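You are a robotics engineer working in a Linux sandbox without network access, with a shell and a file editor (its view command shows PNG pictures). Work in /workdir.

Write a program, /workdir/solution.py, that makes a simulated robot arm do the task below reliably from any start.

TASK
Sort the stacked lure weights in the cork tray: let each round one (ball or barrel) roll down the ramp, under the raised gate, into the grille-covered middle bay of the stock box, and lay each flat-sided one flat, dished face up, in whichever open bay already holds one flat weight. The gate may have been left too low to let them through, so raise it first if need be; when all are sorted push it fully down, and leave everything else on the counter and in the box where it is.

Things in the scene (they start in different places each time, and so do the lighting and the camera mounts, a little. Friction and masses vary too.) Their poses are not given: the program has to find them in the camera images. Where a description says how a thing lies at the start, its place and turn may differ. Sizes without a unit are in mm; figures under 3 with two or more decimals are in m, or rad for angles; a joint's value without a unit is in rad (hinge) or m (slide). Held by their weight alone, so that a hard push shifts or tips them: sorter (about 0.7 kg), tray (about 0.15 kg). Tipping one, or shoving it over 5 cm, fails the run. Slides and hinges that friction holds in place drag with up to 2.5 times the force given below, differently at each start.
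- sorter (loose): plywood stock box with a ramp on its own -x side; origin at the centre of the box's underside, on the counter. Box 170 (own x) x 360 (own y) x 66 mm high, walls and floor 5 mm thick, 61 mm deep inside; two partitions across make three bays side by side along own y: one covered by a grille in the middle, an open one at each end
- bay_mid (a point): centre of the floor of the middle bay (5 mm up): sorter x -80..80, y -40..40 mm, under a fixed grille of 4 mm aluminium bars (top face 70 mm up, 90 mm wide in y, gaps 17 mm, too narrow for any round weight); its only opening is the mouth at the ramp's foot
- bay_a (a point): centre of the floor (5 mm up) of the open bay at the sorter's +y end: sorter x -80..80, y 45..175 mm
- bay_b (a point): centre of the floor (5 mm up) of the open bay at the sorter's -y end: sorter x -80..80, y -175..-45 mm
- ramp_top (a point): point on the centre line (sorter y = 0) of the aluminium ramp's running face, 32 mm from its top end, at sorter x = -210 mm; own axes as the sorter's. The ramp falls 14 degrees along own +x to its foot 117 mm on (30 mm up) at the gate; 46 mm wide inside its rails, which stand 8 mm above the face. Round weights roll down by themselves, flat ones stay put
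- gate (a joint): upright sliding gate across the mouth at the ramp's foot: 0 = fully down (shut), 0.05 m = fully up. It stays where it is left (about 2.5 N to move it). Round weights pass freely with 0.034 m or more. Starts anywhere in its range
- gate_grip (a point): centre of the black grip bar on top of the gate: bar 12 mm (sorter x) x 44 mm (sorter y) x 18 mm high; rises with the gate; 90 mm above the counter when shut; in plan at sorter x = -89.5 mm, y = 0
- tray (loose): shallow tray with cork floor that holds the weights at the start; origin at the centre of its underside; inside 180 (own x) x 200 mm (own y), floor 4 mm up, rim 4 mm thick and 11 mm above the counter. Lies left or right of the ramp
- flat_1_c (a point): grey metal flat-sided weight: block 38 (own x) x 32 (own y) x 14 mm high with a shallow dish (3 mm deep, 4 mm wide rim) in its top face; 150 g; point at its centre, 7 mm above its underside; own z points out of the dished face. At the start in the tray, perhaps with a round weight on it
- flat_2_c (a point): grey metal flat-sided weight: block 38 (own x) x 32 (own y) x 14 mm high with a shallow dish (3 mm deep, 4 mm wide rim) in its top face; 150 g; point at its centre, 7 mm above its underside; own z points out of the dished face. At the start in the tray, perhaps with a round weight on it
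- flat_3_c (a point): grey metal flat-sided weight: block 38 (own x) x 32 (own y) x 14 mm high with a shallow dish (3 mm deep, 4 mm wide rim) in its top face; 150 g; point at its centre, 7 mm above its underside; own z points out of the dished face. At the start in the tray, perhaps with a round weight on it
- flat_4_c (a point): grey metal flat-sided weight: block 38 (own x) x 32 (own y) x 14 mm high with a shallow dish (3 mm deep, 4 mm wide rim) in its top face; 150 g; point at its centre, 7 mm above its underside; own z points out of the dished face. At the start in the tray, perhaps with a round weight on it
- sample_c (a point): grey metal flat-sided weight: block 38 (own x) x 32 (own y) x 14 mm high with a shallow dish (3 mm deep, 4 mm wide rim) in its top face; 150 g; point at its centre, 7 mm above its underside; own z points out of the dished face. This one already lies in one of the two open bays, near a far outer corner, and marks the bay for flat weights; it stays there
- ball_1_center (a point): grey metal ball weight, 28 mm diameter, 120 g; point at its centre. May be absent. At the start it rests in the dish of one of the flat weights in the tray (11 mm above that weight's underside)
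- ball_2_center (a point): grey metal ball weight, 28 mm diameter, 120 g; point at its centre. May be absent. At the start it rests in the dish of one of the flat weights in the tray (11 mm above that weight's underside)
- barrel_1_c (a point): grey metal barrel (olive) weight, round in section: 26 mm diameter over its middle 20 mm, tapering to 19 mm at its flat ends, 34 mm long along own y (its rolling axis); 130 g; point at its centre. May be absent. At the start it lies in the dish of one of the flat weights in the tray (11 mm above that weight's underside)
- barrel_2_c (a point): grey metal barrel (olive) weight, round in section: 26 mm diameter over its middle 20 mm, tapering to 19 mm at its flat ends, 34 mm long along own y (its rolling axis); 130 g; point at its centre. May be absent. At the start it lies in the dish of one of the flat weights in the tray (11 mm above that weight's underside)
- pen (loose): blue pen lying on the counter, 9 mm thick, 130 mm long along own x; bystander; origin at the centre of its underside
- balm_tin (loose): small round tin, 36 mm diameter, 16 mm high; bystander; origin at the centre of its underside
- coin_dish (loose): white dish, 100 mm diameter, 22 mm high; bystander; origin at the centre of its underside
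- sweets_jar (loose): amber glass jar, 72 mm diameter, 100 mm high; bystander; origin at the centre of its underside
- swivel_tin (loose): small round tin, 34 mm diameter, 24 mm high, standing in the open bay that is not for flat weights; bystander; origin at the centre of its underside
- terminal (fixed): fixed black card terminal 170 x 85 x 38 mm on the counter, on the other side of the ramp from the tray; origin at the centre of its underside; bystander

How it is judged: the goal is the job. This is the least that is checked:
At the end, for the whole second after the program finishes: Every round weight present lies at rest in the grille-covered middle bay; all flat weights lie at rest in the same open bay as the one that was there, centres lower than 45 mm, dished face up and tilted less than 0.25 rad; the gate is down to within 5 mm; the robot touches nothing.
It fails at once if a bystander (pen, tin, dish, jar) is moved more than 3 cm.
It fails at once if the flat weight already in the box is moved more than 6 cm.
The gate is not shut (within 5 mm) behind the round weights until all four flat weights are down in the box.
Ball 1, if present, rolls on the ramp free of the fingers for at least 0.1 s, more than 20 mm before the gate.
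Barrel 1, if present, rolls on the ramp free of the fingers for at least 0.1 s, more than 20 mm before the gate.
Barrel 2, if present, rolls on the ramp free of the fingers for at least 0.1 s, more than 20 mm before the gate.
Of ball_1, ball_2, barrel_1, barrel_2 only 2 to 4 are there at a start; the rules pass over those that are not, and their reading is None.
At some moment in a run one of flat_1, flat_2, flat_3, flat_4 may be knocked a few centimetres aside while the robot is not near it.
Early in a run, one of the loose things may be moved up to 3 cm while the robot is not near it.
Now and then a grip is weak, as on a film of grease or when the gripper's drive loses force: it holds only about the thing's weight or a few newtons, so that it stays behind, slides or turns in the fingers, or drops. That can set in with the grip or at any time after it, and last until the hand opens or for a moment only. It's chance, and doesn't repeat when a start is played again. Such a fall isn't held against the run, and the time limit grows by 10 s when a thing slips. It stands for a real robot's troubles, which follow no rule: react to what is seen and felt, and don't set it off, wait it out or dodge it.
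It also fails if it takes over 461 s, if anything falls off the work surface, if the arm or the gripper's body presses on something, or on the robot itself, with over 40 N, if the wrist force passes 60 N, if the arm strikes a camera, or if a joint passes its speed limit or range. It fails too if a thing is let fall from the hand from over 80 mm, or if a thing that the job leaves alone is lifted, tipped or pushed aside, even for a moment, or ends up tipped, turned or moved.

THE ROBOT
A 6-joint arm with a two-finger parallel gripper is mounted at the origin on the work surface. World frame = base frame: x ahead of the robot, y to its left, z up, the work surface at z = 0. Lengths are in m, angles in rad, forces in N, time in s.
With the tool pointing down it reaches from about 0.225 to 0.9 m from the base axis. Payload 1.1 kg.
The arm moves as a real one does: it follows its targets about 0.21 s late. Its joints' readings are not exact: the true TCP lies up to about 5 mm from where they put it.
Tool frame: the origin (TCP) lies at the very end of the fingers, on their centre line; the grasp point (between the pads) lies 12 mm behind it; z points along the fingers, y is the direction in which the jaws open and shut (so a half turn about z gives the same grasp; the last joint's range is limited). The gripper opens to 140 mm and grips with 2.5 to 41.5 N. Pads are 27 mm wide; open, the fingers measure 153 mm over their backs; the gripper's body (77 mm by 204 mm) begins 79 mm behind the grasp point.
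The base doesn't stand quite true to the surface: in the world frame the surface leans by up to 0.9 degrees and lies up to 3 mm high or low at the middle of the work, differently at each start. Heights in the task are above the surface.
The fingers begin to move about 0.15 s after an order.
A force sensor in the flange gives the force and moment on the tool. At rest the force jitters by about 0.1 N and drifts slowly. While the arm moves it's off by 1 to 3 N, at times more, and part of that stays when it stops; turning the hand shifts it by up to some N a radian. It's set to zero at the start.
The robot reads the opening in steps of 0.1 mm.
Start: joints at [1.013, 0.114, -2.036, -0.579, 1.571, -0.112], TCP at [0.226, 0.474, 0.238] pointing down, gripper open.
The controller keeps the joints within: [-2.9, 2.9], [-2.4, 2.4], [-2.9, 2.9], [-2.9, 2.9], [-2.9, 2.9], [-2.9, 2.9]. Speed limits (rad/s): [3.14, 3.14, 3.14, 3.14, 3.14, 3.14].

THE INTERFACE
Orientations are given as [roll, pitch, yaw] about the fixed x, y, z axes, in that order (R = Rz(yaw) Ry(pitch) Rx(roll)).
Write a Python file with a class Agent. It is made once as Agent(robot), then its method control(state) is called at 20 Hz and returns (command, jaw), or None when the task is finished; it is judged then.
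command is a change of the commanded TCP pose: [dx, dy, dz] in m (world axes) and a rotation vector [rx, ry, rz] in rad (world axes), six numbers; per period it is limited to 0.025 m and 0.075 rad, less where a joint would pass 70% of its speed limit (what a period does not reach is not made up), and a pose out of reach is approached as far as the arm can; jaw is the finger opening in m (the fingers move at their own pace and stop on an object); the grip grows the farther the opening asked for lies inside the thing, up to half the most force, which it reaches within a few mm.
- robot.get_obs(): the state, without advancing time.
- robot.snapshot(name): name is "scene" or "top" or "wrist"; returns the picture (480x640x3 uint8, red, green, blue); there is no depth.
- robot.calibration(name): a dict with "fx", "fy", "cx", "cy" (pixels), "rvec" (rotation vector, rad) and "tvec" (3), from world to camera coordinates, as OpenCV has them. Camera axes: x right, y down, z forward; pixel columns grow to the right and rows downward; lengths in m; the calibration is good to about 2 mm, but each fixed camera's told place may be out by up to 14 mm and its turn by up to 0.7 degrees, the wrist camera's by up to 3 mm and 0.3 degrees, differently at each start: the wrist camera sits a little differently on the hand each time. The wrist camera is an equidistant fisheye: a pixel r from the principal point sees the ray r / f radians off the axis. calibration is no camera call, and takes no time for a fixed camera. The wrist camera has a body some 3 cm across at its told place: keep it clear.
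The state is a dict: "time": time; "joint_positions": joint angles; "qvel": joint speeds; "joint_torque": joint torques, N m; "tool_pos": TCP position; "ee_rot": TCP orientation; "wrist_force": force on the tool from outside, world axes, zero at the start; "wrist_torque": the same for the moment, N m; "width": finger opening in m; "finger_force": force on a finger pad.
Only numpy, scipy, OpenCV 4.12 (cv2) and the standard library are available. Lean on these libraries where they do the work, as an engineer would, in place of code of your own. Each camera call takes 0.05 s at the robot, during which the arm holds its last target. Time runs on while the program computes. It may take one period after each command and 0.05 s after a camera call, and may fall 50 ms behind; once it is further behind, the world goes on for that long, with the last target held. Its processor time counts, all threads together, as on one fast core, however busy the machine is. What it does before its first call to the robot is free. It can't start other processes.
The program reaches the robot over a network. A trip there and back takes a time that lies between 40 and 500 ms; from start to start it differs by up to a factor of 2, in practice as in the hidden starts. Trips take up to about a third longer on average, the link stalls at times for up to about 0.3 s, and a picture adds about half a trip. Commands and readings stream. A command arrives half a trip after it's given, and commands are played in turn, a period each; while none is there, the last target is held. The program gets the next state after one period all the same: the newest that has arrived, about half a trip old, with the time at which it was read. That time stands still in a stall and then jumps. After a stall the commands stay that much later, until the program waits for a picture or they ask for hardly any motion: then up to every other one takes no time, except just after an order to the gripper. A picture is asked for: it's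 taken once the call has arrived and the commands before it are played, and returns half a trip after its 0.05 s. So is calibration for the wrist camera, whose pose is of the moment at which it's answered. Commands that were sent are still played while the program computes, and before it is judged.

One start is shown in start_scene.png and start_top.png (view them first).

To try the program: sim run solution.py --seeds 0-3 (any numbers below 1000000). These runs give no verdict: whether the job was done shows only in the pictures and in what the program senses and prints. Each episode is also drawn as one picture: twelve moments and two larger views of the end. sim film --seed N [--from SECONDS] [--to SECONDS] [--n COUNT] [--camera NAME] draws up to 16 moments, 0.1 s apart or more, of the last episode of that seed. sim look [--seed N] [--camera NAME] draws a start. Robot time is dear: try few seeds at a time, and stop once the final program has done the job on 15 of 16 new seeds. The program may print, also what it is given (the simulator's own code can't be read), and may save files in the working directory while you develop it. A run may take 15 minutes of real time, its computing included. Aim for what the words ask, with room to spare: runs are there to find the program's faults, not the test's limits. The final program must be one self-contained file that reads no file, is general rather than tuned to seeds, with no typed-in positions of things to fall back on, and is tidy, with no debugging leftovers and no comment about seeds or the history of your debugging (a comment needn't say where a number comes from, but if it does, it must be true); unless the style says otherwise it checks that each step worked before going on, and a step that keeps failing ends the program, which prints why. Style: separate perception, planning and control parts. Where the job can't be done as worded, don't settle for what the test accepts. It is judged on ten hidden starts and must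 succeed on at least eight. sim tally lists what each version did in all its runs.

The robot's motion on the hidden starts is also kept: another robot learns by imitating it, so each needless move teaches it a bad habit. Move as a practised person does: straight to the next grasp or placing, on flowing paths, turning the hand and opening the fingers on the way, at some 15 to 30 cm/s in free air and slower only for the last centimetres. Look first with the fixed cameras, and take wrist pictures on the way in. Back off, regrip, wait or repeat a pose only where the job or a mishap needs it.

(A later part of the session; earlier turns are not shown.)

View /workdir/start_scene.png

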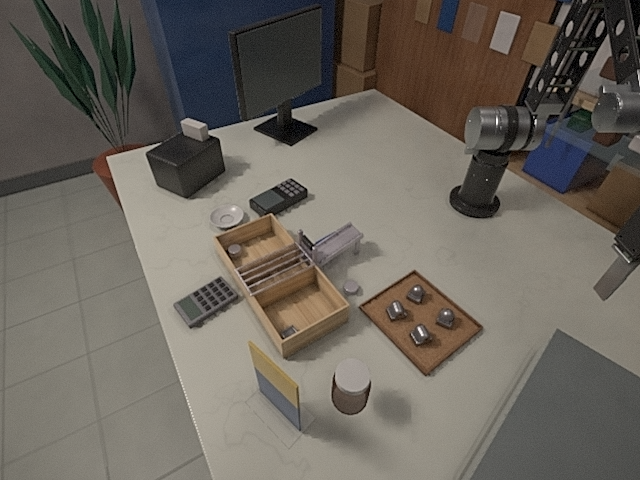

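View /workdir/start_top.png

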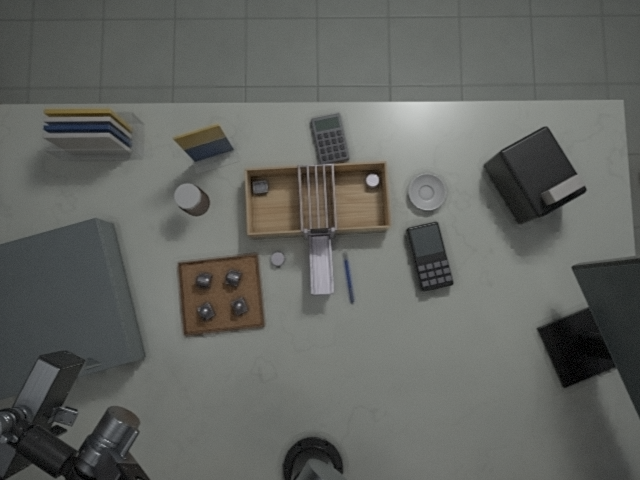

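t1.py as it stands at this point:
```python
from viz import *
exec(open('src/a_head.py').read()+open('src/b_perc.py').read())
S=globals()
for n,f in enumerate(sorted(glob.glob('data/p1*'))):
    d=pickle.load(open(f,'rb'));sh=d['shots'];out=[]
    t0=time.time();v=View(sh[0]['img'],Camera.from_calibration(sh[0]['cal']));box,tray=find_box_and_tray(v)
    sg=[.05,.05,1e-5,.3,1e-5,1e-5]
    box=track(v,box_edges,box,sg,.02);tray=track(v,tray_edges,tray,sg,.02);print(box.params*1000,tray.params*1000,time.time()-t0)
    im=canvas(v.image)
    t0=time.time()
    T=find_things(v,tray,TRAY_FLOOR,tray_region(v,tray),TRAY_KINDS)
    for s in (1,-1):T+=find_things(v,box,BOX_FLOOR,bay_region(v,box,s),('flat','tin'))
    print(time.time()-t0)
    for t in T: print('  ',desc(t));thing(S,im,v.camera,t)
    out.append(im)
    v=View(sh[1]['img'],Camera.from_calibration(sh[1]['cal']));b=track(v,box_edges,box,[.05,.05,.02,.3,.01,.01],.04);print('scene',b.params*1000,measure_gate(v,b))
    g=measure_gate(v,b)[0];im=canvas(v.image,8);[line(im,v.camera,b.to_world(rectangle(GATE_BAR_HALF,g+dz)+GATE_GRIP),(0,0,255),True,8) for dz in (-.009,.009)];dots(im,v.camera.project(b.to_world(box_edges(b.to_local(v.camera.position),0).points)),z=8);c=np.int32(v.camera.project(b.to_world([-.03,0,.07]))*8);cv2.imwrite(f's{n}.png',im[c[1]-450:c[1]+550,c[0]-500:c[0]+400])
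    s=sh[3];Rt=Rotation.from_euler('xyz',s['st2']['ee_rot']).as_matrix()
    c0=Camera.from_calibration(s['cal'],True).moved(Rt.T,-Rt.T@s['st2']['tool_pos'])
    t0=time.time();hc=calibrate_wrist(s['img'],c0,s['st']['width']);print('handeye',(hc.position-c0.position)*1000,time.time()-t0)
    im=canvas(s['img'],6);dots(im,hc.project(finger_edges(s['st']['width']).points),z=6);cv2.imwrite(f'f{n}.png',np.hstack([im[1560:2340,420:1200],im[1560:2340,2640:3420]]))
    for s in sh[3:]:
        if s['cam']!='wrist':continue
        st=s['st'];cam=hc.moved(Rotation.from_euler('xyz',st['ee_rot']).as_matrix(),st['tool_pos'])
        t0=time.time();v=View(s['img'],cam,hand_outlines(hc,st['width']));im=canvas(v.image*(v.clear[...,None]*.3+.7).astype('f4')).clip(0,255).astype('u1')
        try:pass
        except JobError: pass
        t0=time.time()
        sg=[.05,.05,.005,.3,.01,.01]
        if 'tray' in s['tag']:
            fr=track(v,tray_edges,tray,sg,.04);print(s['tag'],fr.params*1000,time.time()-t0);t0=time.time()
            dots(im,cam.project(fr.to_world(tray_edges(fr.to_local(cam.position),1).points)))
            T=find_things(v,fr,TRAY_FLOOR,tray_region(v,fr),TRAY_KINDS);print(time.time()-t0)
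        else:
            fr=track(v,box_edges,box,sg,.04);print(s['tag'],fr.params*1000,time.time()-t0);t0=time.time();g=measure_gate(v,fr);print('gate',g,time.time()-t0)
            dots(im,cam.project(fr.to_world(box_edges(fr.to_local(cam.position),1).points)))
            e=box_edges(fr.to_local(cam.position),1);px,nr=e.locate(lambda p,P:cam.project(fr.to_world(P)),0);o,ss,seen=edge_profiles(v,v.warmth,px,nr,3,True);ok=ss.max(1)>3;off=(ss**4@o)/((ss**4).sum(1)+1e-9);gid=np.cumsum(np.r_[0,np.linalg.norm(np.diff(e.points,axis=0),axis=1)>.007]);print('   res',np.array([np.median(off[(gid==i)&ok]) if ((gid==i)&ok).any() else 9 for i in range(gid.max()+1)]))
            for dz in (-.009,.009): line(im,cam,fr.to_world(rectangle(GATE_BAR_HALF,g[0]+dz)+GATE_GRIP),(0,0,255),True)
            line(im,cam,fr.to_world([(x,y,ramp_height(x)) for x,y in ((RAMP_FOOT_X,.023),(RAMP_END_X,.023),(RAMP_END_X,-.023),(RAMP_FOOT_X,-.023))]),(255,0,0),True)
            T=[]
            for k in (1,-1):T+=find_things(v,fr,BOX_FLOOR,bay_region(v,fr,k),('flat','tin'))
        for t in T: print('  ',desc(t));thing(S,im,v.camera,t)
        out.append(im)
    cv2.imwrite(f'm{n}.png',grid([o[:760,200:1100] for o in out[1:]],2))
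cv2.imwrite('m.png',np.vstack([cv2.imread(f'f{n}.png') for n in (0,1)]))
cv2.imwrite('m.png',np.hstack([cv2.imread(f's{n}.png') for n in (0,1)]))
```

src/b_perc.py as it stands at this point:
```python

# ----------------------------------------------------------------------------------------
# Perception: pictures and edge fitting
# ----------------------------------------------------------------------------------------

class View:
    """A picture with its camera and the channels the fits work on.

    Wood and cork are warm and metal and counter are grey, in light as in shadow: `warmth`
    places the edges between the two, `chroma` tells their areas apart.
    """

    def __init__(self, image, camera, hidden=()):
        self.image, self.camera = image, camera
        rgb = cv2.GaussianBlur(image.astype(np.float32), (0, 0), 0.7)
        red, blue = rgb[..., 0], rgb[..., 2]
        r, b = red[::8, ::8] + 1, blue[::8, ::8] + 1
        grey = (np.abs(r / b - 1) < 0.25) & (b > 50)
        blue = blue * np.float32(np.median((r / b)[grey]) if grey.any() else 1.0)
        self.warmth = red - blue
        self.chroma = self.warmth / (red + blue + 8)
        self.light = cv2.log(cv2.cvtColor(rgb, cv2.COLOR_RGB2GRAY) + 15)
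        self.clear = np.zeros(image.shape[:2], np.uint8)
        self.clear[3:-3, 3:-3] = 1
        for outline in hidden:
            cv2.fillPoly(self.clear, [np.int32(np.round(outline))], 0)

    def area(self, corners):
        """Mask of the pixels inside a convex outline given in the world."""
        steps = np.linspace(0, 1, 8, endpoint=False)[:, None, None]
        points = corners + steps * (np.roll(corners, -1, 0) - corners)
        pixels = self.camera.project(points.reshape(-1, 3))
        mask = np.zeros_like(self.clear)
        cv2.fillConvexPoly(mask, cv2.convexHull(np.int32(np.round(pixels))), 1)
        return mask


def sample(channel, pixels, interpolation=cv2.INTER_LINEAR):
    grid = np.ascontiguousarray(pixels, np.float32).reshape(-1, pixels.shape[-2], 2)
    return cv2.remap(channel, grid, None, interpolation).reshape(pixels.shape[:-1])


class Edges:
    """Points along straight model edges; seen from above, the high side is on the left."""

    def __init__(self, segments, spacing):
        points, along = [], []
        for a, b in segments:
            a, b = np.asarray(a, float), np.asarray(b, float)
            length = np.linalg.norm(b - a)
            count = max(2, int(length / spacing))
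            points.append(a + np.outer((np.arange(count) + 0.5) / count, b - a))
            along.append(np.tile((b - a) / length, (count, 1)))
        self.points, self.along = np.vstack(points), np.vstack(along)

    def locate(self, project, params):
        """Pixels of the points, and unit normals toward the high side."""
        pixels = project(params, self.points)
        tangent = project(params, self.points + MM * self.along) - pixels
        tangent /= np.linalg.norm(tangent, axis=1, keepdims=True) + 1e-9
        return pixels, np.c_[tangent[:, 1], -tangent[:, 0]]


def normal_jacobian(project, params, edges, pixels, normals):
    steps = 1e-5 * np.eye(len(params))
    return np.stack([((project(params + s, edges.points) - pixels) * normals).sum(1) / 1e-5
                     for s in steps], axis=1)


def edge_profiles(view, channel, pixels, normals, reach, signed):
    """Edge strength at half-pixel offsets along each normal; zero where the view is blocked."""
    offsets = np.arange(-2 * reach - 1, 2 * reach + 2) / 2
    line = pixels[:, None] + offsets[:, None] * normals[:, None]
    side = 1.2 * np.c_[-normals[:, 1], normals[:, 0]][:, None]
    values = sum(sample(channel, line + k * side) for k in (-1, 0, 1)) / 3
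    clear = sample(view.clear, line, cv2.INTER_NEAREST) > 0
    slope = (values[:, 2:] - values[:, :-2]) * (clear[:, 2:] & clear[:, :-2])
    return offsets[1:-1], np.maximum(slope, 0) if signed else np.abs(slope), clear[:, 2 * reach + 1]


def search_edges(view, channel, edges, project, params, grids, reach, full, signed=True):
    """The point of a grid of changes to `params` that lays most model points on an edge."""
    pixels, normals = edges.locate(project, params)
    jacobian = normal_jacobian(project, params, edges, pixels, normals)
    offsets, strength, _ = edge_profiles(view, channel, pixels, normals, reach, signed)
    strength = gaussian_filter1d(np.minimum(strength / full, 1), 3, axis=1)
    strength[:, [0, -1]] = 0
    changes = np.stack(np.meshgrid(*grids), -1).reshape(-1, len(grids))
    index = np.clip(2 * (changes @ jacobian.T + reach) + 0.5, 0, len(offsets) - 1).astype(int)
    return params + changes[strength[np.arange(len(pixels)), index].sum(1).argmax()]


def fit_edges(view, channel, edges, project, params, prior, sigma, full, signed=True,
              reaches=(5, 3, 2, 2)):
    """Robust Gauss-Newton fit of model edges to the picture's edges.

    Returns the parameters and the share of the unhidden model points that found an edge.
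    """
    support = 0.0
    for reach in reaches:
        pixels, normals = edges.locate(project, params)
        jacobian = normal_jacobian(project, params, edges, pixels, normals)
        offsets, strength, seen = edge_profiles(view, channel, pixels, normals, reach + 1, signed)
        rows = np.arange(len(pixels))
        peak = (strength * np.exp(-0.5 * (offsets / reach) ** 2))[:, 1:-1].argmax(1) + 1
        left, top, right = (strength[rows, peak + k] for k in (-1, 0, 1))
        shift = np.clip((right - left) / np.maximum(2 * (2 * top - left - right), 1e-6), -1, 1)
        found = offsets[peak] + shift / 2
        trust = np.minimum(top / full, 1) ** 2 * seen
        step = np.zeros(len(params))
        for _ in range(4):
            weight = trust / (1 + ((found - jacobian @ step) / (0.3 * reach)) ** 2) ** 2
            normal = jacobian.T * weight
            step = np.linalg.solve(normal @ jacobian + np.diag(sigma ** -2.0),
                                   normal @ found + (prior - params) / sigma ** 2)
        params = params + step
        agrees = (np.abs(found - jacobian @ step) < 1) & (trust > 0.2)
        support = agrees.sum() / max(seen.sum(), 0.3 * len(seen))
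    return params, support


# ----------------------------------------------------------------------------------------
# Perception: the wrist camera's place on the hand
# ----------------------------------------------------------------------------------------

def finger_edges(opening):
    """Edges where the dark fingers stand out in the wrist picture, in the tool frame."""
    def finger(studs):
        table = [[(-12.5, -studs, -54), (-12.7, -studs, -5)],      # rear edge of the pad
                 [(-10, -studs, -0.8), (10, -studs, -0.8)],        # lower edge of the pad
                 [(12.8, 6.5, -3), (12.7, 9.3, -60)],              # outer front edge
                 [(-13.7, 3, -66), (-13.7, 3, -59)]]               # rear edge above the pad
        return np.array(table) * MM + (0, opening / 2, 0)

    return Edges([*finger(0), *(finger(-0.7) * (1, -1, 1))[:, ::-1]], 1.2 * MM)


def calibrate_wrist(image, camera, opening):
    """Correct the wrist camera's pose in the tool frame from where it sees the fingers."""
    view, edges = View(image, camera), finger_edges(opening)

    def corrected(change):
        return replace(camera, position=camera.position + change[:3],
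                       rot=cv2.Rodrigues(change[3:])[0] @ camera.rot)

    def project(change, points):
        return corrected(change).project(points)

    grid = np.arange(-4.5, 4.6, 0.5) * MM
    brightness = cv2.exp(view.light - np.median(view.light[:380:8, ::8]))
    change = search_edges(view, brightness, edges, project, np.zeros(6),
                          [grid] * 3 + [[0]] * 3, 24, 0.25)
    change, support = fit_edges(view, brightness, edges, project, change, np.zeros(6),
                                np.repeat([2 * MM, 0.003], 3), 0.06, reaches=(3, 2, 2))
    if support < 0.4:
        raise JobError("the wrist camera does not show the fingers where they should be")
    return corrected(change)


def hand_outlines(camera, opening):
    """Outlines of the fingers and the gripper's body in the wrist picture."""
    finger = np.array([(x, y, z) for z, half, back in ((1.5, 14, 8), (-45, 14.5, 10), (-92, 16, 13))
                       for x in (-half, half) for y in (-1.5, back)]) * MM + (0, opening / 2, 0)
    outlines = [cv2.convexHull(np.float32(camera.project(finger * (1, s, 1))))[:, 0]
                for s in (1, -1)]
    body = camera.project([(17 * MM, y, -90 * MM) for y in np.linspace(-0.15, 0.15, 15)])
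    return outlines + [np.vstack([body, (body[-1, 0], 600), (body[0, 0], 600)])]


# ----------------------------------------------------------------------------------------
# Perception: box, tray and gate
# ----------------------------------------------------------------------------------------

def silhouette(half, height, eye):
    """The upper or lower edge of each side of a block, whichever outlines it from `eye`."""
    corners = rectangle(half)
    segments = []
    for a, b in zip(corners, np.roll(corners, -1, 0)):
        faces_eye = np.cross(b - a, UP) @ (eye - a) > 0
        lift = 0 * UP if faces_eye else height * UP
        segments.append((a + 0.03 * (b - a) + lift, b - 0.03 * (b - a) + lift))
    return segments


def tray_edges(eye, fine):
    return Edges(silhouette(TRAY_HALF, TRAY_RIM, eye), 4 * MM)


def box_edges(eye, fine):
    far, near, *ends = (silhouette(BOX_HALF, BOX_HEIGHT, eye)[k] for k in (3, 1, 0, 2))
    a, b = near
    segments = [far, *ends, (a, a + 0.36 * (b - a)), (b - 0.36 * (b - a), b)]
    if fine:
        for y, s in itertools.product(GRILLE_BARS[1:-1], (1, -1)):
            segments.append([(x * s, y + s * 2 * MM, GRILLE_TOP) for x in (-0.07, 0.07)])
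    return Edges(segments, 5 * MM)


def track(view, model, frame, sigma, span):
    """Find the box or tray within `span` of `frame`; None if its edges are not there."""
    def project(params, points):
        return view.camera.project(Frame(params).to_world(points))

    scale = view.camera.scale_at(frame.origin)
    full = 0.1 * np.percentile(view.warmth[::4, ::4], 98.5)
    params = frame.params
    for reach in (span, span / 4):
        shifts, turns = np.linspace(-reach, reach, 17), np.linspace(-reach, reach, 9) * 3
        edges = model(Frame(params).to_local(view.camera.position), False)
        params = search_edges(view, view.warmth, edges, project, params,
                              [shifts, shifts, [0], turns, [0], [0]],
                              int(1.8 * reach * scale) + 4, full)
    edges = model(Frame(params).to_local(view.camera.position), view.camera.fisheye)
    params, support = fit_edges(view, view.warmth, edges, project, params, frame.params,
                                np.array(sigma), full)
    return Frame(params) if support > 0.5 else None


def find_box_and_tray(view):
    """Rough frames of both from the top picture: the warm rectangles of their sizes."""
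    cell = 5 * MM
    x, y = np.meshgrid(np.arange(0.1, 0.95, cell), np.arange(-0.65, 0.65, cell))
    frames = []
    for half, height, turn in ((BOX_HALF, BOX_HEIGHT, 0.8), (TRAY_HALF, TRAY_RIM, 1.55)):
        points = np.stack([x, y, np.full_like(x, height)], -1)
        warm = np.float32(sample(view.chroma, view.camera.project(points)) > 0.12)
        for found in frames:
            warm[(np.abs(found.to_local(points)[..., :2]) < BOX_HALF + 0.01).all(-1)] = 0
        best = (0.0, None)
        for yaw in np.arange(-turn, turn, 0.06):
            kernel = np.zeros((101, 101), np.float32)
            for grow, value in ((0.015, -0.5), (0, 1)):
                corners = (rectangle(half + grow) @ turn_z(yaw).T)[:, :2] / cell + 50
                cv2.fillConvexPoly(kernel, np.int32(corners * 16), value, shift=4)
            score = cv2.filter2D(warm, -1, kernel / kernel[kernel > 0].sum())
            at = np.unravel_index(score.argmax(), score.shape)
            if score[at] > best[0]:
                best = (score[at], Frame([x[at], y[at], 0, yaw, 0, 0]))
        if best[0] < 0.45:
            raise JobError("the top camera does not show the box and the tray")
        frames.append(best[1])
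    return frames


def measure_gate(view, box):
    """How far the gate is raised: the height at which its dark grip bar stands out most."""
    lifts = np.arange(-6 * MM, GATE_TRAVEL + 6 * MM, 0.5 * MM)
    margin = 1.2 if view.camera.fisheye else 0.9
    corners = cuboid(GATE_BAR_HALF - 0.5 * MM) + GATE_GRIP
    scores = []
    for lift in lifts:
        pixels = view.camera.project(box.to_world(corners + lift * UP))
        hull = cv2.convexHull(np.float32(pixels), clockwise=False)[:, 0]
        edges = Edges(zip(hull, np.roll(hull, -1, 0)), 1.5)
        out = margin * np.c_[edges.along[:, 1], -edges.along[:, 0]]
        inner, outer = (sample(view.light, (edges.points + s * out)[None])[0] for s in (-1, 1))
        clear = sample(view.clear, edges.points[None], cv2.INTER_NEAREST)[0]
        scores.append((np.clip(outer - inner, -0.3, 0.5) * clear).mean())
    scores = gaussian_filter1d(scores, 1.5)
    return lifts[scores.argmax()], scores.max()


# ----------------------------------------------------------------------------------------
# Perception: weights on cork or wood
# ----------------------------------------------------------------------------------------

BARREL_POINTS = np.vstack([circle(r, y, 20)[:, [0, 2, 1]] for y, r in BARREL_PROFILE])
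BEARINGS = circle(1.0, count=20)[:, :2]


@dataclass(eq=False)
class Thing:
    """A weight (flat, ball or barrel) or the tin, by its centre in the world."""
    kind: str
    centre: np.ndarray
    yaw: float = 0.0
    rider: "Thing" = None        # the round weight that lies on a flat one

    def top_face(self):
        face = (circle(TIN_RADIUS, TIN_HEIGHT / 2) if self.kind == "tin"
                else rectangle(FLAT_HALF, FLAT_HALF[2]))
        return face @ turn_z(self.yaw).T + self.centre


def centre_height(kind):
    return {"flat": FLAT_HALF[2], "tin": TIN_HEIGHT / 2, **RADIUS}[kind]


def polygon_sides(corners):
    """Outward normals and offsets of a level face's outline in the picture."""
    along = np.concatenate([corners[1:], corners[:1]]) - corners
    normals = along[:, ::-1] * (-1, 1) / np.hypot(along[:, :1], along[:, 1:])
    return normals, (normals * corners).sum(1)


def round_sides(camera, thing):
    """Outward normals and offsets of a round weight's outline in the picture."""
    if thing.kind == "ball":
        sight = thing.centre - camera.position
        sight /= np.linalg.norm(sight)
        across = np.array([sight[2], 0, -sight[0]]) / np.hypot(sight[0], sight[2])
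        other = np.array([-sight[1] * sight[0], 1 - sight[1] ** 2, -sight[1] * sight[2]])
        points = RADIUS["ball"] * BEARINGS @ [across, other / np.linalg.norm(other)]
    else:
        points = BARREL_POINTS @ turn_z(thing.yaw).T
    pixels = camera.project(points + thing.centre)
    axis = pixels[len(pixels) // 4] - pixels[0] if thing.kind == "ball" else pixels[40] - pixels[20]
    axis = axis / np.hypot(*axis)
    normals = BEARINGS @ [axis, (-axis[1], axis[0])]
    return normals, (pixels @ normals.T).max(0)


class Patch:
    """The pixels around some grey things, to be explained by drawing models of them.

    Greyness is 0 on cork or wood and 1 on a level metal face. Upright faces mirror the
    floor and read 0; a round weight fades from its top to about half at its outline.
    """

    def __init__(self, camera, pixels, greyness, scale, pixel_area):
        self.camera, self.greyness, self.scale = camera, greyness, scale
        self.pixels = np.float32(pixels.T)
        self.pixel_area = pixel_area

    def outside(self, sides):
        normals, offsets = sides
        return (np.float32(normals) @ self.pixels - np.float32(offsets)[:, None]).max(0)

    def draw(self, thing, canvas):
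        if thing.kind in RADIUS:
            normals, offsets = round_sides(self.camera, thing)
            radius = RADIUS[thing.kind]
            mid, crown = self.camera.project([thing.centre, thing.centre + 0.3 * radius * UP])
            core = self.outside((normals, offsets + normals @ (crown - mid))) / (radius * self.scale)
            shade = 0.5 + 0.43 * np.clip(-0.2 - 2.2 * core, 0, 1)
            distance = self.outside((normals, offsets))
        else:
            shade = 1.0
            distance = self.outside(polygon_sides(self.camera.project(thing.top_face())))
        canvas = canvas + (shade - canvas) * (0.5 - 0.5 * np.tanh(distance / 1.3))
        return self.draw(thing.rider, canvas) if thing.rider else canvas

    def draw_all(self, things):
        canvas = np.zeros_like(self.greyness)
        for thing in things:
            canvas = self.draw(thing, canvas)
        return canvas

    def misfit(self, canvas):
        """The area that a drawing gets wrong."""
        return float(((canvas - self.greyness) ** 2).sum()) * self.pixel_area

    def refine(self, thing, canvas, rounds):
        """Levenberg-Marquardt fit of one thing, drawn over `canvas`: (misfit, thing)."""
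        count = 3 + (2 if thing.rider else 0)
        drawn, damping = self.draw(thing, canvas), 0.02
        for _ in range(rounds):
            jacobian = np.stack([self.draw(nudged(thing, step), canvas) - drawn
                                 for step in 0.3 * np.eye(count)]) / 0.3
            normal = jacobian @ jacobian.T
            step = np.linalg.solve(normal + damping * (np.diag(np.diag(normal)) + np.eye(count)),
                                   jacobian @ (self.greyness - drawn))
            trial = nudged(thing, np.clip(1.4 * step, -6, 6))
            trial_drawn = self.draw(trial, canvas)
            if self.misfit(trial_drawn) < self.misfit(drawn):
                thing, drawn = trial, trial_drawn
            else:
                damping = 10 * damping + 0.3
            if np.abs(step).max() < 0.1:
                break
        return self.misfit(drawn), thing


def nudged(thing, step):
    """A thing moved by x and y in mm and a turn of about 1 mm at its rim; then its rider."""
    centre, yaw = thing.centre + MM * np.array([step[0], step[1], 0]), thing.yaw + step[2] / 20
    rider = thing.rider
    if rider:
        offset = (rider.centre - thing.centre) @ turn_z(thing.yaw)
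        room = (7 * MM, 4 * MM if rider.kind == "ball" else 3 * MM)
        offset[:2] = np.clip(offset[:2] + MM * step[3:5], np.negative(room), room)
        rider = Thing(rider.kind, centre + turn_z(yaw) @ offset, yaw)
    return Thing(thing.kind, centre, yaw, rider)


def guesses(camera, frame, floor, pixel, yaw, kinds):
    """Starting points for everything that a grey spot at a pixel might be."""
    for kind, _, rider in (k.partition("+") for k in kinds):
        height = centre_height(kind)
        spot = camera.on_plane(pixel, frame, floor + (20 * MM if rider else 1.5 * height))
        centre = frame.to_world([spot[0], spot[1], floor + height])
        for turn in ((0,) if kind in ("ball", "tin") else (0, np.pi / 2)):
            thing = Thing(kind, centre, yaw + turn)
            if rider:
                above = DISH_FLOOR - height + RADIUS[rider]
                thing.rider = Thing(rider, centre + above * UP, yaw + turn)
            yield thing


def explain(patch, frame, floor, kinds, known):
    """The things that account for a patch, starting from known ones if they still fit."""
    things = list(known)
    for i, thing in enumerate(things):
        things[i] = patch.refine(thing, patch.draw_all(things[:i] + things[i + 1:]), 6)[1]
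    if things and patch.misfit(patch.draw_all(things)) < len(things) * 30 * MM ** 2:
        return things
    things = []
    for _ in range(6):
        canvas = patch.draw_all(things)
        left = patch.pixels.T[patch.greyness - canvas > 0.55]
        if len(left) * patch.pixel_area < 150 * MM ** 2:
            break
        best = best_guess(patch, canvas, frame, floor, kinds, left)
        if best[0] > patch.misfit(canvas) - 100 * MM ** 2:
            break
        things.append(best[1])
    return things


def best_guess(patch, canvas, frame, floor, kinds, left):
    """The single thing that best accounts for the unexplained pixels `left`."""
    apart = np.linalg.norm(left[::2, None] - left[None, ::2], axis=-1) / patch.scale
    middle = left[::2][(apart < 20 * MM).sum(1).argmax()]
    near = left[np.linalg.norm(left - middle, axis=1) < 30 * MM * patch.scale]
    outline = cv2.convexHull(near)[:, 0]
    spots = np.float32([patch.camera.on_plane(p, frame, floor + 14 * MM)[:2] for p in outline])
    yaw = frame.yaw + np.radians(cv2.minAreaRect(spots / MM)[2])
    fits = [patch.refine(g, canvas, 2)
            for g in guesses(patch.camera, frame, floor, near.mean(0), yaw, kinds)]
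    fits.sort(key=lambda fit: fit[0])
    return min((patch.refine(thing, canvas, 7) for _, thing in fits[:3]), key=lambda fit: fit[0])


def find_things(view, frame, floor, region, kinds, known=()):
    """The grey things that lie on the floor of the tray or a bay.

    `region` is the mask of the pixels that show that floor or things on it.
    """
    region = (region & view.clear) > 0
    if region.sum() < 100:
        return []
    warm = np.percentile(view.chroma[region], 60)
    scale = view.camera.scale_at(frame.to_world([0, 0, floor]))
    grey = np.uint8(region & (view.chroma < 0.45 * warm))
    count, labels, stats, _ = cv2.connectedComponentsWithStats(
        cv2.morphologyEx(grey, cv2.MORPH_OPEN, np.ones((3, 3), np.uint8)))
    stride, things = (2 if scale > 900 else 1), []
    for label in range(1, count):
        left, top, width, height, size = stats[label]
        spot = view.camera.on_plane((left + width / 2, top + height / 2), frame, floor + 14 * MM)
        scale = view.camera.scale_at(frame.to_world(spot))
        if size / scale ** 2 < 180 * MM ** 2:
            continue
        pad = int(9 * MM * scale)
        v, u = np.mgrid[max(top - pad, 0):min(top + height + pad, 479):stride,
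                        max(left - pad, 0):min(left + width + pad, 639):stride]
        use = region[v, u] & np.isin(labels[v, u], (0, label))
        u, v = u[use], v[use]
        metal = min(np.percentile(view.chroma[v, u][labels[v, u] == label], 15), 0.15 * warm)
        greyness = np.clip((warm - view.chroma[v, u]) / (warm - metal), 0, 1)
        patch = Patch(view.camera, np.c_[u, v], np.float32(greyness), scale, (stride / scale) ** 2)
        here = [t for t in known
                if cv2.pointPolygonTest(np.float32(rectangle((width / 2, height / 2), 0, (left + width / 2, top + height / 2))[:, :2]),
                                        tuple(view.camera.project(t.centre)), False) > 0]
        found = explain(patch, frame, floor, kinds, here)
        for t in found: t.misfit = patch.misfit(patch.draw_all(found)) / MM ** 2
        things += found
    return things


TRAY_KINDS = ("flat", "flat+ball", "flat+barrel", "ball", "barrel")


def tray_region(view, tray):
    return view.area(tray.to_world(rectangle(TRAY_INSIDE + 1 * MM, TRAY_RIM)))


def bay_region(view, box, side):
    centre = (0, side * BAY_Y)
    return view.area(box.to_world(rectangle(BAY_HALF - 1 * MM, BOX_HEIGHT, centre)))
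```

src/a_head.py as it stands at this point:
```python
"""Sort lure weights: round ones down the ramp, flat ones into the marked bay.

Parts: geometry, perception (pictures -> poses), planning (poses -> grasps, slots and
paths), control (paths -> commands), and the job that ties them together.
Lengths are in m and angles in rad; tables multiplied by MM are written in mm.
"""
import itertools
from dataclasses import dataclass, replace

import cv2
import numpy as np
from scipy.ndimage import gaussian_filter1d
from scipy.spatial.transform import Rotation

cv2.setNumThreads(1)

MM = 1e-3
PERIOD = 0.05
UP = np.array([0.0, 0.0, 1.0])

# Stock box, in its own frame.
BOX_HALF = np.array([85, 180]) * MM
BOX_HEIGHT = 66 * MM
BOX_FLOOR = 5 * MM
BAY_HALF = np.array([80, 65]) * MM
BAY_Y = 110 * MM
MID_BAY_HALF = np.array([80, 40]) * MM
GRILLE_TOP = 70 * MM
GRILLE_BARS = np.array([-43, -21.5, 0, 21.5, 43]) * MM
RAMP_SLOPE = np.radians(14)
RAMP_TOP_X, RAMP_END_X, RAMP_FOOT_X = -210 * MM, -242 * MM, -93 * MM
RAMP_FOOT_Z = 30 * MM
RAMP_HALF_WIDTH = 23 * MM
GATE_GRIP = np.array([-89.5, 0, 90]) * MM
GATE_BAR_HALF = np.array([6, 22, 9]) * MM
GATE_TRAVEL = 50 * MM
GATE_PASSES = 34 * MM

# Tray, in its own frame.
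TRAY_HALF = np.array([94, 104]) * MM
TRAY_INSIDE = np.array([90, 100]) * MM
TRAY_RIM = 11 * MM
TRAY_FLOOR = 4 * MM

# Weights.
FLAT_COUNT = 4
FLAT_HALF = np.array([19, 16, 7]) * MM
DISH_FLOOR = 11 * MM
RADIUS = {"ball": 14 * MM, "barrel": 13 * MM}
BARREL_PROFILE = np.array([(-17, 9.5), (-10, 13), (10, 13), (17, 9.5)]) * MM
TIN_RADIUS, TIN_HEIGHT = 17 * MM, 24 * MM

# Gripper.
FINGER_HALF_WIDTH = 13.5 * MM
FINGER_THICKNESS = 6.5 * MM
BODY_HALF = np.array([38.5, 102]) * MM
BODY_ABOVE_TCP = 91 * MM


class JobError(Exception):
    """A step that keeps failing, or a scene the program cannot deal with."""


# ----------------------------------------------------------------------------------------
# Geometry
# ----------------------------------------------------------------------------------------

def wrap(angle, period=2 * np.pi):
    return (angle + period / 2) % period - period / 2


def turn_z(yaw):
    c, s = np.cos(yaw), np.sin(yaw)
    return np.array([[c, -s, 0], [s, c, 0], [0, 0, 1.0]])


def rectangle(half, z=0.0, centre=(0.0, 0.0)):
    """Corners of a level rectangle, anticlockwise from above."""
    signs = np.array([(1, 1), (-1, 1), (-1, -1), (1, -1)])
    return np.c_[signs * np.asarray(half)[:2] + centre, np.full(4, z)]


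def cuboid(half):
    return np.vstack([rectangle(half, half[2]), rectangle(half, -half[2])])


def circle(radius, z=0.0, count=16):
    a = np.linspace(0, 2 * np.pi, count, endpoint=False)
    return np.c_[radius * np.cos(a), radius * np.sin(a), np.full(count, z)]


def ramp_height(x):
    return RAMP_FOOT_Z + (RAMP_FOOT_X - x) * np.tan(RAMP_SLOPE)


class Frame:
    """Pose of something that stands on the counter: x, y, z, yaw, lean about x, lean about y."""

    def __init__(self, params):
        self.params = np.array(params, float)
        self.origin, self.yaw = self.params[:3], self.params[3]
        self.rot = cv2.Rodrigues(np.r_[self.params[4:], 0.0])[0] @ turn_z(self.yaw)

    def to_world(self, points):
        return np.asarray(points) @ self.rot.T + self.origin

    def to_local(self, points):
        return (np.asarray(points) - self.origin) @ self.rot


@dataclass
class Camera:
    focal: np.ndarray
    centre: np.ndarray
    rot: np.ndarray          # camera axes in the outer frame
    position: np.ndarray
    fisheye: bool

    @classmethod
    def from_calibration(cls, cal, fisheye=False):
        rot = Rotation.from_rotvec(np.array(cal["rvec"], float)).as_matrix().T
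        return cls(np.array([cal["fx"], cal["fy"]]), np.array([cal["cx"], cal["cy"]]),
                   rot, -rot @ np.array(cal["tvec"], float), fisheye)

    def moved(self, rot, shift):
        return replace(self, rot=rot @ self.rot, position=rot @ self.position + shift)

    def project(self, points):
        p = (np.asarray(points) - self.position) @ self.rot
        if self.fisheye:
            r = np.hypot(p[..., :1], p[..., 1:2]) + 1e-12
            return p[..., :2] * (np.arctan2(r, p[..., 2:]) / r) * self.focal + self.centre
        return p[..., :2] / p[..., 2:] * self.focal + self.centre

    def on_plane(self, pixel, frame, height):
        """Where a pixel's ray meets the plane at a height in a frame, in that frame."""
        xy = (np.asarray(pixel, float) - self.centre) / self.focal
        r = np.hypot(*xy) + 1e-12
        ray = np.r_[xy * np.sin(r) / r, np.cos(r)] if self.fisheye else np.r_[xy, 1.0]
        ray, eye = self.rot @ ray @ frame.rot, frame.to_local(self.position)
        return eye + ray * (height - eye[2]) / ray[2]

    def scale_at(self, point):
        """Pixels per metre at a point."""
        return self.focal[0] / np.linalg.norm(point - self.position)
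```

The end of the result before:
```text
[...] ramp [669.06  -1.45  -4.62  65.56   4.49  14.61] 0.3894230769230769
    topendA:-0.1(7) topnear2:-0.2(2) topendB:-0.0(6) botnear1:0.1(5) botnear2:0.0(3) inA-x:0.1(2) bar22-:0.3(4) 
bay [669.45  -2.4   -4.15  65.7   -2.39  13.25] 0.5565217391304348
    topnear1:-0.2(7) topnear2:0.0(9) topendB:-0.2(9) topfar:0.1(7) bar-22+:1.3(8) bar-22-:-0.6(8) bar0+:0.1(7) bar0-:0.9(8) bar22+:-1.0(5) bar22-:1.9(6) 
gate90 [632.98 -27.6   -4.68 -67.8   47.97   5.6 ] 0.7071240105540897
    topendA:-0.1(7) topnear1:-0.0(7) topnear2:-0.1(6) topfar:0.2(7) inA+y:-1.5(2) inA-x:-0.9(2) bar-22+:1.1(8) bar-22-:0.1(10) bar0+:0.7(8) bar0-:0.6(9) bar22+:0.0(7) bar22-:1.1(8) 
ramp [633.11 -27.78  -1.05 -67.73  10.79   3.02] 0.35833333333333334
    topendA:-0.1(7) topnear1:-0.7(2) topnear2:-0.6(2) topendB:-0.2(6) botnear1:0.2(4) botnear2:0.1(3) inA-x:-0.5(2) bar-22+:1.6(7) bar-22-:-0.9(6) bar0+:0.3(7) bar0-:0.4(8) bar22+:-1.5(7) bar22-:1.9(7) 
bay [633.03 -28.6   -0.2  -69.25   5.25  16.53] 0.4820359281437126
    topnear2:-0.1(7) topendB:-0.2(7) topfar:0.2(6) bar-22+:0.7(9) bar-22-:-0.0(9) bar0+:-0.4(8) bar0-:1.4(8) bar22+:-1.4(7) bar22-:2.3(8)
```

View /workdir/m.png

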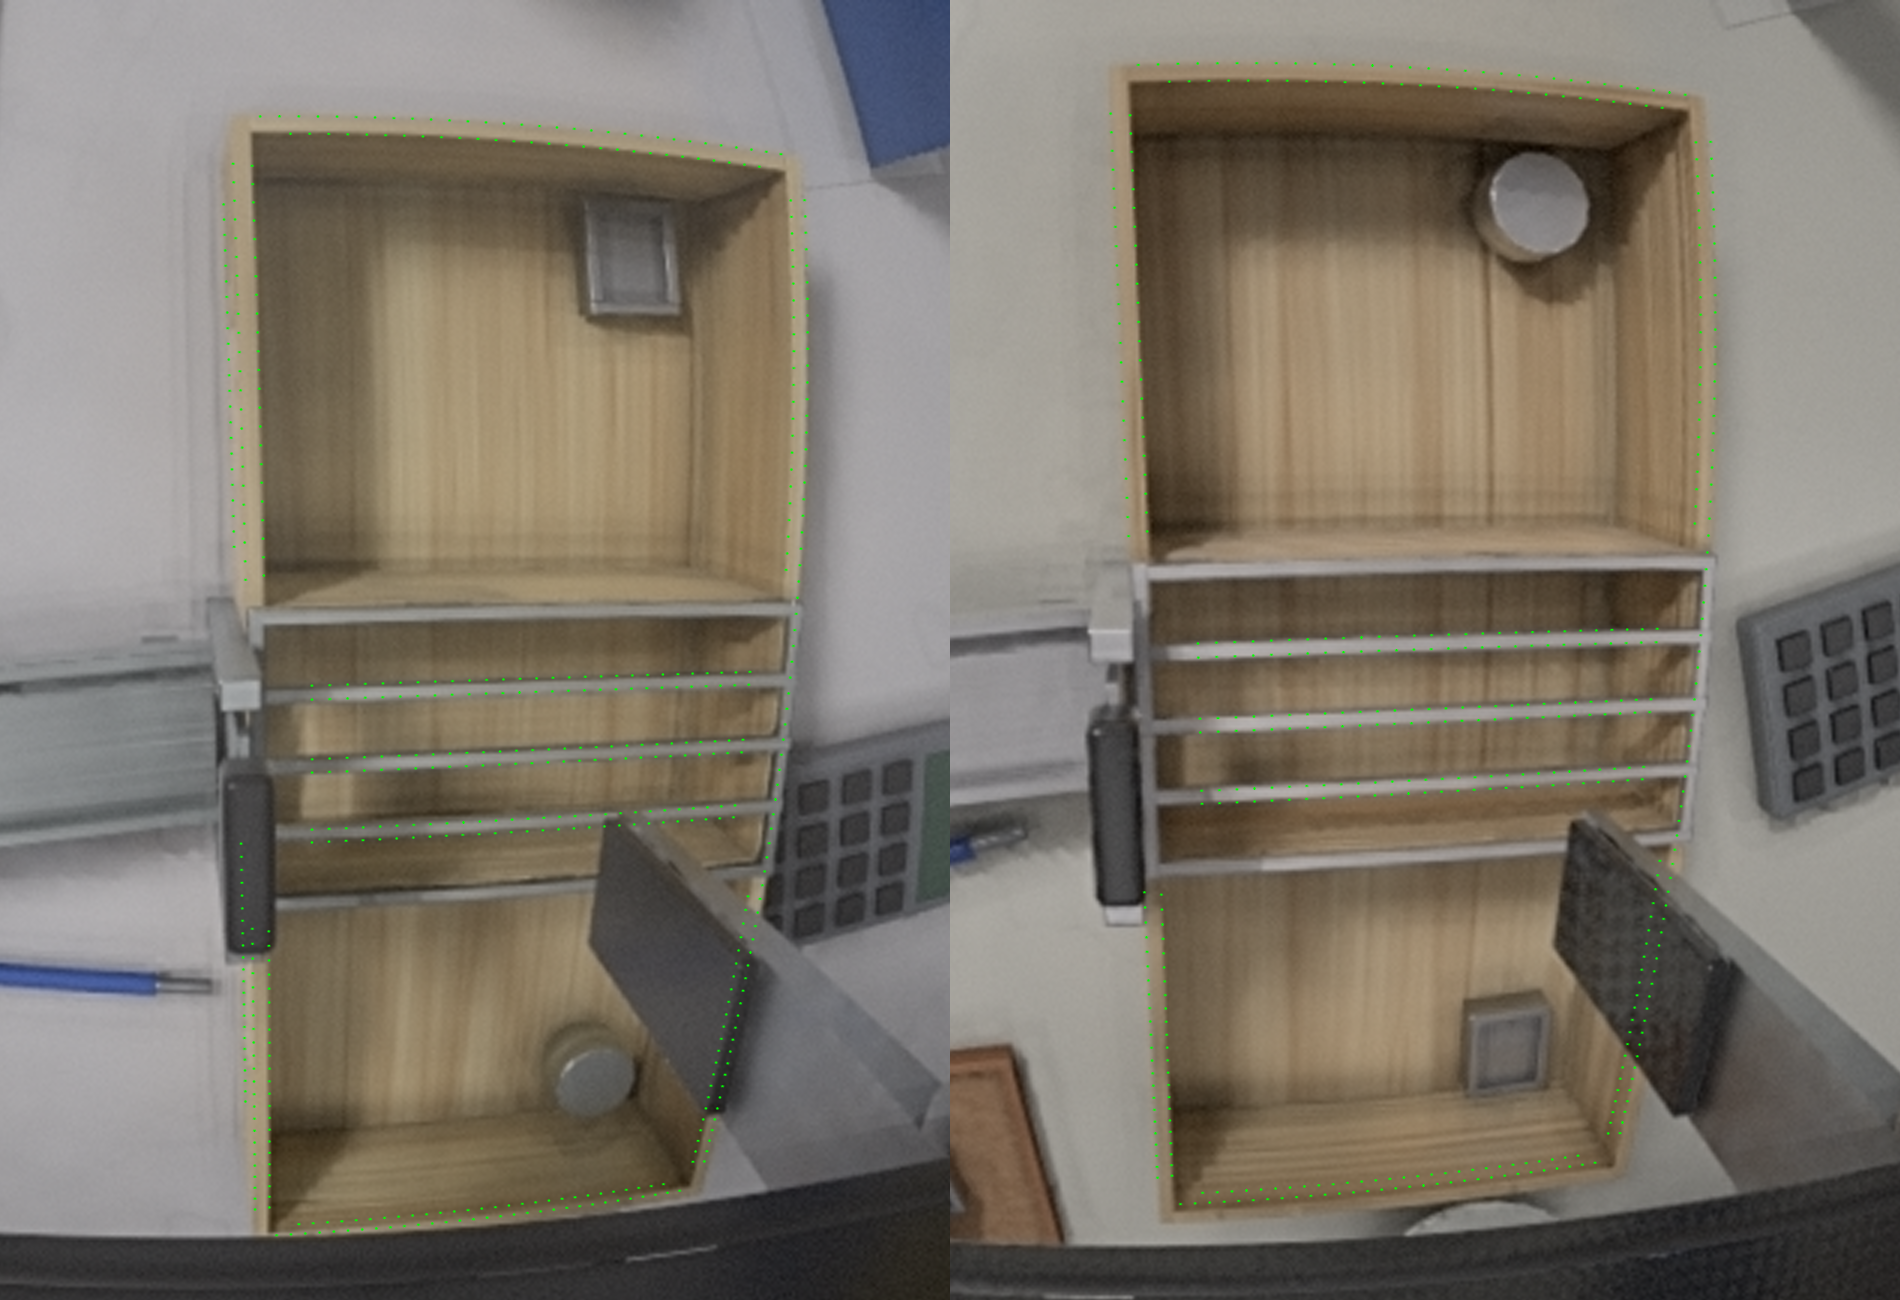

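```bash
cd /workdir; python3 - <<'E'
s=open('src/b_perc.py').read()
s=s.replace("""        self.warmth = red - blue
        self.chroma = self.warmth / (red + blue + 8)
        self.light = cv2.log(cv2.cvtColor(rgb, cv2.COLOR_RGB2GRAY) + 15)
""","""        warmth, light = red - blue, cv2.cvtColor(rgb, cv2.COLOR_RGB2GRAY)
        self.chroma = warmth / (red + blue + 8)
        self.light = light / np.float32(np.percentile(light[::8, ::8], 70) + 1)
        warmth /= max(np.percentile(warmth[::4, ::4], 98.5), 10)
        self.edge_channels = cv2.merge([warmth / 0.1, self.light / 0.06])
""")
s=s.replace("""    Wood and cork are warm and metal and counter are grey, in light as in shadow: `warmth`
    places the edges between the two, `chroma` tells their areas apart.
""","""    Wood and cork are warm, metal and counter are grey, in light as in shadow: `chroma` tells
    them apart. `edge_channels` holds warmth and light, scaled so that a clear edge has slope 1.
""")
s=s.replace("return cv2.remap(channel, grid, None, interpolation).reshape(pixels.shape[:-1])","return cv2.remap(channel, grid, None, interpolation).reshape(pixels.shape[:-1] + channel.shape[2:])")
a=s.index('class Edges');b=s.index('    def locate')
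s=s[:a]+'''class Edges:
    """Points along straight model edges, which have the warmer or lighter side on their left."""

    def __init__(self, spacing, warm=(), light=()):
        points, along, channel = [], [], []
        for index, segments in enumerate((warm, light)):
            for a, b in np.asarray(segments, float):
                length = np.linalg.norm(b - a)
                count = max(2, int(length / spacing))
                points.append(a + np.outer((np.arange(count) + 0.5) / count, b - a))
                along.append(np.tile((b - a) / length, (count, 1)))
                channel += [index] * count
        self.points, self.along, self.channel = np.vstack(points), np.vstack(along), channel

'''+s[b:]
s=s.replace("def edge_profiles(view, channel, pixels, normals, reach, signed):","def edge_profiles(view, edges, pixels, normals, reach):")
s=s.replace("""    values = sum(sample(channel, line + k * side) for k in (-1, 0, 1)) / 3
""","""    values = sum(sample(view.edge_channels, line + k * side) for k in (-1, 0, 1)) / 3
    values = values[np.arange(len(pixels)), :, edges.channel]
""")
s=s.replace("np.maximum(slope, 0) if signed else np.abs(slope)","np.maximum(slope, 0)")
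s=s.replace("def search_edges(view, channel, edges, project, params, grids, reach, full, signed=True):","def search_edges(view, edges, project, params, grids, reach, full=1.0):")
s=s.replace("edge_profiles(view, channel, pixels, normals, reach, signed)","edge_profiles(view, edges, pixels, normals, reach)")
s=s.replace("""def fit_edges(view, channel, edges, project, params, prior, sigma, full, signed=True,
              reaches=(5, 3, 2, 2)):""","def fit_edges(view, edges, project, params, prior, sigma, reaches=(4, 3, 2, 2)):")
s=s.replace("edge_profiles(view, channel, pixels, normals, reach + 1, signed)","edge_profiles(view, edges, pixels, normals, reach + 1)")
s=s.replace("np.minimum(top / full, 1)","np.minimum(top, 1)")
s=s.replace("Edges([*finger(0), *(finger(-0.7) * (1, -1, 1))[:, ::-1]], 1.2 * MM)","Edges(1.2 * MM, light=[*finger(0), *(finger(-0.7) * (1, -1, 1))[:, ::-1]])")
a=s.index("    brightness = cv2.exp");b=s.index("    if support < 0.4")
s=s[:a]+'''    change = search_edges(view, edges, project, np.zeros(6), [grid] * 3 + [[0]] * 3, 24, 3.0)
    change, support = fit_edges(view, edges, project, change, np.zeros(6),
                                np.repeat([2 * MM, 0.003], 3), (3, 2, 2))
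'''+s[b:]
a=s.index('def hand_outlines');b=s.index('def find_box_and_tray')
s=s[:a]+'''def hand_outlines(camera, opening):
    """Outlines of the fingers, their carriages and the gripper's body in the wrist picture."""
    finger = [(x, y, z) for z, half, back in ((1.5, 14, 8), (-45, 14.5, 10), (-92, 16, 13))
              for x in (-half, half) for y in (-1.5, back)]
    carriage = [(x, y, z) for x in (-17, 17) for y in (0, 42) for z in (-89, -105)]
    outlines = []
    for part, side in itertools.product((finger, carriage), (1, -1)):
        points = (np.array(part) * MM + (0, opening / 2, 0)) * (1, side, 1)
        outlines.append(cv2.convexHull(np.float32(camera.project(points)))[:, 0])
    body = camera.project([(23 * MM, y, -110 * MM) for y in np.linspace(-0.12, 0.12, 15)])
    return outlines + [np.vstack([body, (body[-1, 0], 600), (body[0, 0], 600)])]


# ----------------------------------------------------------------------------------------
# Perception: box, tray and gate
# ----------------------------------------------------------------------------------------

def part_of(a, b, start=0.03, stop=0.97):
    return a + start * (b - a), a + stop * (b - a)


def sides(corners):
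    return list(zip(corners, np.roll(corners, -1, 0)))


def silhouette(half, height, eye):
    """The upper or lower edge of each side of a block, whichever outlines it from `eye`."""
    segments = []
    for a, b in sides(rectangle(half)):
        lift = 0 * UP if np.cross(b - a, UP) @ (eye - a) > 0 else height * UP
        segments.append(part_of(a + lift, b + lift))
    return segments


def tray_edges(eye, fine):
    return Edges(4 * MM, warm=silhouette(TRAY_HALF, TRAY_RIM, eye))


def box_edges(eye, fine):
    """The box's outline; if `fine`, also the grille bars and the inner edges of the rim."""
    end_a, near, end_b, far = silhouette(BOX_HALF, BOX_HEIGHT, eye)
    warm, light = [end_a, end_b, far, part_of(*near, 0, 0.36), part_of(*near, 0.64, 1)], []
    if fine:
        for y, s in itertools.product(GRILLE_BARS[1:-1], (1, -1)):
            warm.append([(x * s, y + s * 2.3 * MM, GRILLE_TOP) for x in (-0.07, 0.07)])
        for side in (1, -1):
            light += [part_of(b, a) for a, b in sides(rectangle(BAY_HALF, BOX_HEIGHT, (0, side * BAY_Y)))
                      if max(abs(a[1]), abs(b[1])) > BAY_Y]
    return Edges(5 * MM, warm, light)


def track(view, model, frame, sigma, span):
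    """Find the box or tray within `span` of `frame`; None if its edges are not there."""
    def project(params, points):
        return view.camera.project(Frame(params).to_world(points))

    def edges(params, fine):
        return model(Frame(params).to_local(view.camera.position), fine)

    scale = view.camera.scale_at(frame.origin)
    params = frame.params
    for reach in (span, span / 4):
        shifts, turns = np.linspace(-reach, reach, 17), np.linspace(-reach, reach, 9) * 3
        params = search_edges(view, edges(params, False), project, params,
                              [shifts, shifts, [0], turns, [0], [0]], int(1.8 * reach * scale) + 4)
    params, support = fit_edges(view, edges(params, False), project, params, frame.params, sigma)
    if view.camera.fisheye:
        params, _ = fit_edges(view, edges(params, True), project, params, frame.params, sigma, (3, 2, 2))
    return Frame(params) if support > 0.5 else None


'''+s[b:]
s=s.replace("edges = Edges(zip(hull, np.roll(hull, -1, 0)), 1.5)","edges = Edges(1.5, sides(hull))")
s=s.replace("(np.clip(outer - inner, -0.3, 0.5) * clear)","(np.clip(np.log((outer + 0.1) / (inner + 0.1)), -0.3, 0.5) * clear)")
s=s.replace("normal @ found + (prior - params) / sigma ** 2)","normal @ found + (prior - params) / sigma ** 2)").replace("    support = 0.0\n    for reach in reaches","    sigma, support = np.asarray(sigma), 0.0\n    for reach in reaches")
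open('src/b_perc.py','w').write(s)
s=open('src/a_head.py').read()
s=s.replace("[-43, -21.5, 0, 21.5, 43]","[-42, -21, 0, 21, 42]")
open('src/a_head.py','w').write(s)
E
sed -i 's/edge_profiles(v,v.warmth,px,nr,3,True);ok=ss.max(1)>3/edge_profiles(v,e,px,nr,3);ok=ss.max(1)>.4/' t1.py
sed -i "s/gid=np.cumsum(np.r_\[0,np.linalg.norm(np.diff(e.points,axis=0),axis=1)>.007\])/gid=np.cumsum(np.r_[0,(np.linalg.norm(np.diff(e.points,axis=0),axis=1)>.007)|(np.abs(np.diff(e.along,axis=0)).sum(1)>.1)])/" t1.py
OMP_NUM_THREADS=1 python3 t1.py | grep -v "^   [ftb]"
```

```text
[661.61  19.05  -0.    62.69   0.    -0.  ] [ 362.14 -320.7    -0.    -77.81    0.     -0.  ] 0.4325079917907715
0.1640946865081787
scene [676.34  -5.87 -21.36  68.51 -12.85   0.74] (np.float64(0.04900000000000005), np.float32(0.41994622))
handeye [0.37 1.09 0.32] 0.08043432235717773
gate90 [670.08  -2.38  -5.38  65.01   3.55   9.99] 0.05258655548095703
gate (np.float64(0.04650000000000005), np.float32(0.27177218)) 0.047278404235839844
   res [-0.15  9.    0.19  0.3   0.29  0.81  0.18  0.6   0.47 -0.14  0.82  0.16 -0.06 -0.44  0.25 -0.54  0.1 ]
ramp [669.1   -1.17  -4.72  64.16   0.94  12.64] 0.0600895881652832
gate (np.float64(0.044500000000000046), np.float32(0.1829293)) 0.05184483528137207
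   res [ 0.   -0.09  9.   -0.04  0.1   0.41 -0.11  0.   -0.13 -0.87  0.    0.04 -0.08  9.    0.44 -0.09  9.  ]
tray_hi [ 366.43 -338.17    0.41  -71.56    4.81   12.38] 0.051680803298950195
0.2055985927581787
tray_lo [ 366.74 -338.16    0.32  -71.26    3.33   11.54] 0.05021977424621582
0.18660664558410645
tray_lo2 [ 366.82 -339.18    0.58  -72.22    4.48   13.33] 0.05619311332702637
0.2503626346588135
bay [669.97  -2.61  -4.88  65.22  -1.24  -1.18] 0.04938173294067383
gate (np.float64(0.03950000000000004), np.float32(0.27420434)) 0.03767061233520508
   res [ 9.   -0.34 -0.19 -0.17  0.06  0.58 -0.65  0.13  0.12 -0.27  0.71  9.    0.08 -0.12  0.11 -0.59 -0.26]
[646.56 -24.77   0.   -78.93  -0.    -0.  ] [ 405.68 -268.44    0.     45.88   -0.      0.  ] 0.49009132385253906
0.21735811233520508
scene [617.1  -38.43  -7.67 -66.24  -8.56  -0.52] (np.float64(0.03700000000000004), np.float32(0.2316938))
handeye [ 0.77 -1.74  0.83] 0.05656743049621582
gate90 [633.06 -29.17  -1.01 -67.56  10.99   6.49] 0.034392595291137695
gate (np.float64(0.03750000000000004), np.float32(0.4288685)) 0.028592586517333984
   res [ 0.05 -0.11  0.1  -0.09 -0.03  0.87 -0.45  0.37  0.13 -0.27  0.62  0.08 -0.01  0.07  0.18 -0.04 -0.53]
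ramp [633.09 -27.71  -1.11 -68.48  10.72   2.71] 0.0646662712097168
gate (np.float64(0.04050000000000004), np.float32(0.26993105)) 0.03775620460510254
   res [-0.03 -0.3   9.    0.1   0.27  0.21 -0.48 -0.36  0.12 -1.36  0.97  0.1   0.01  9.    0.11 -0.33  9.  ]
tray_hi [ 396.2  -269.9    -1.32   55.81    8.66    3.79] 0.051779747009277344
0.14555096626281738
tray_lo [ 396.24 -270.16   -1.75   56.1    11.72    5.03] 0.03209686279296875
0.18793344497680664
tray_lo2 [ 396.45 -271.1    -1.01   56.27   10.28    5.53] 0.03709530830383301
0.19849729537963867
bay [633.28 -29.21  -0.54 -67.9    5.37   0.71] 0.03693819046020508
gate (np.float64(0.03950000000000004), np.float32(0.31233212)) 0.024990081787109375
   res [ 9.    0.06 -0.14 -0.29  0.02  0.5  -0.69  0.18  0.13 -0.26  0.69  9.    0.27  0.11  0.27 -0.49 -0.57]
```

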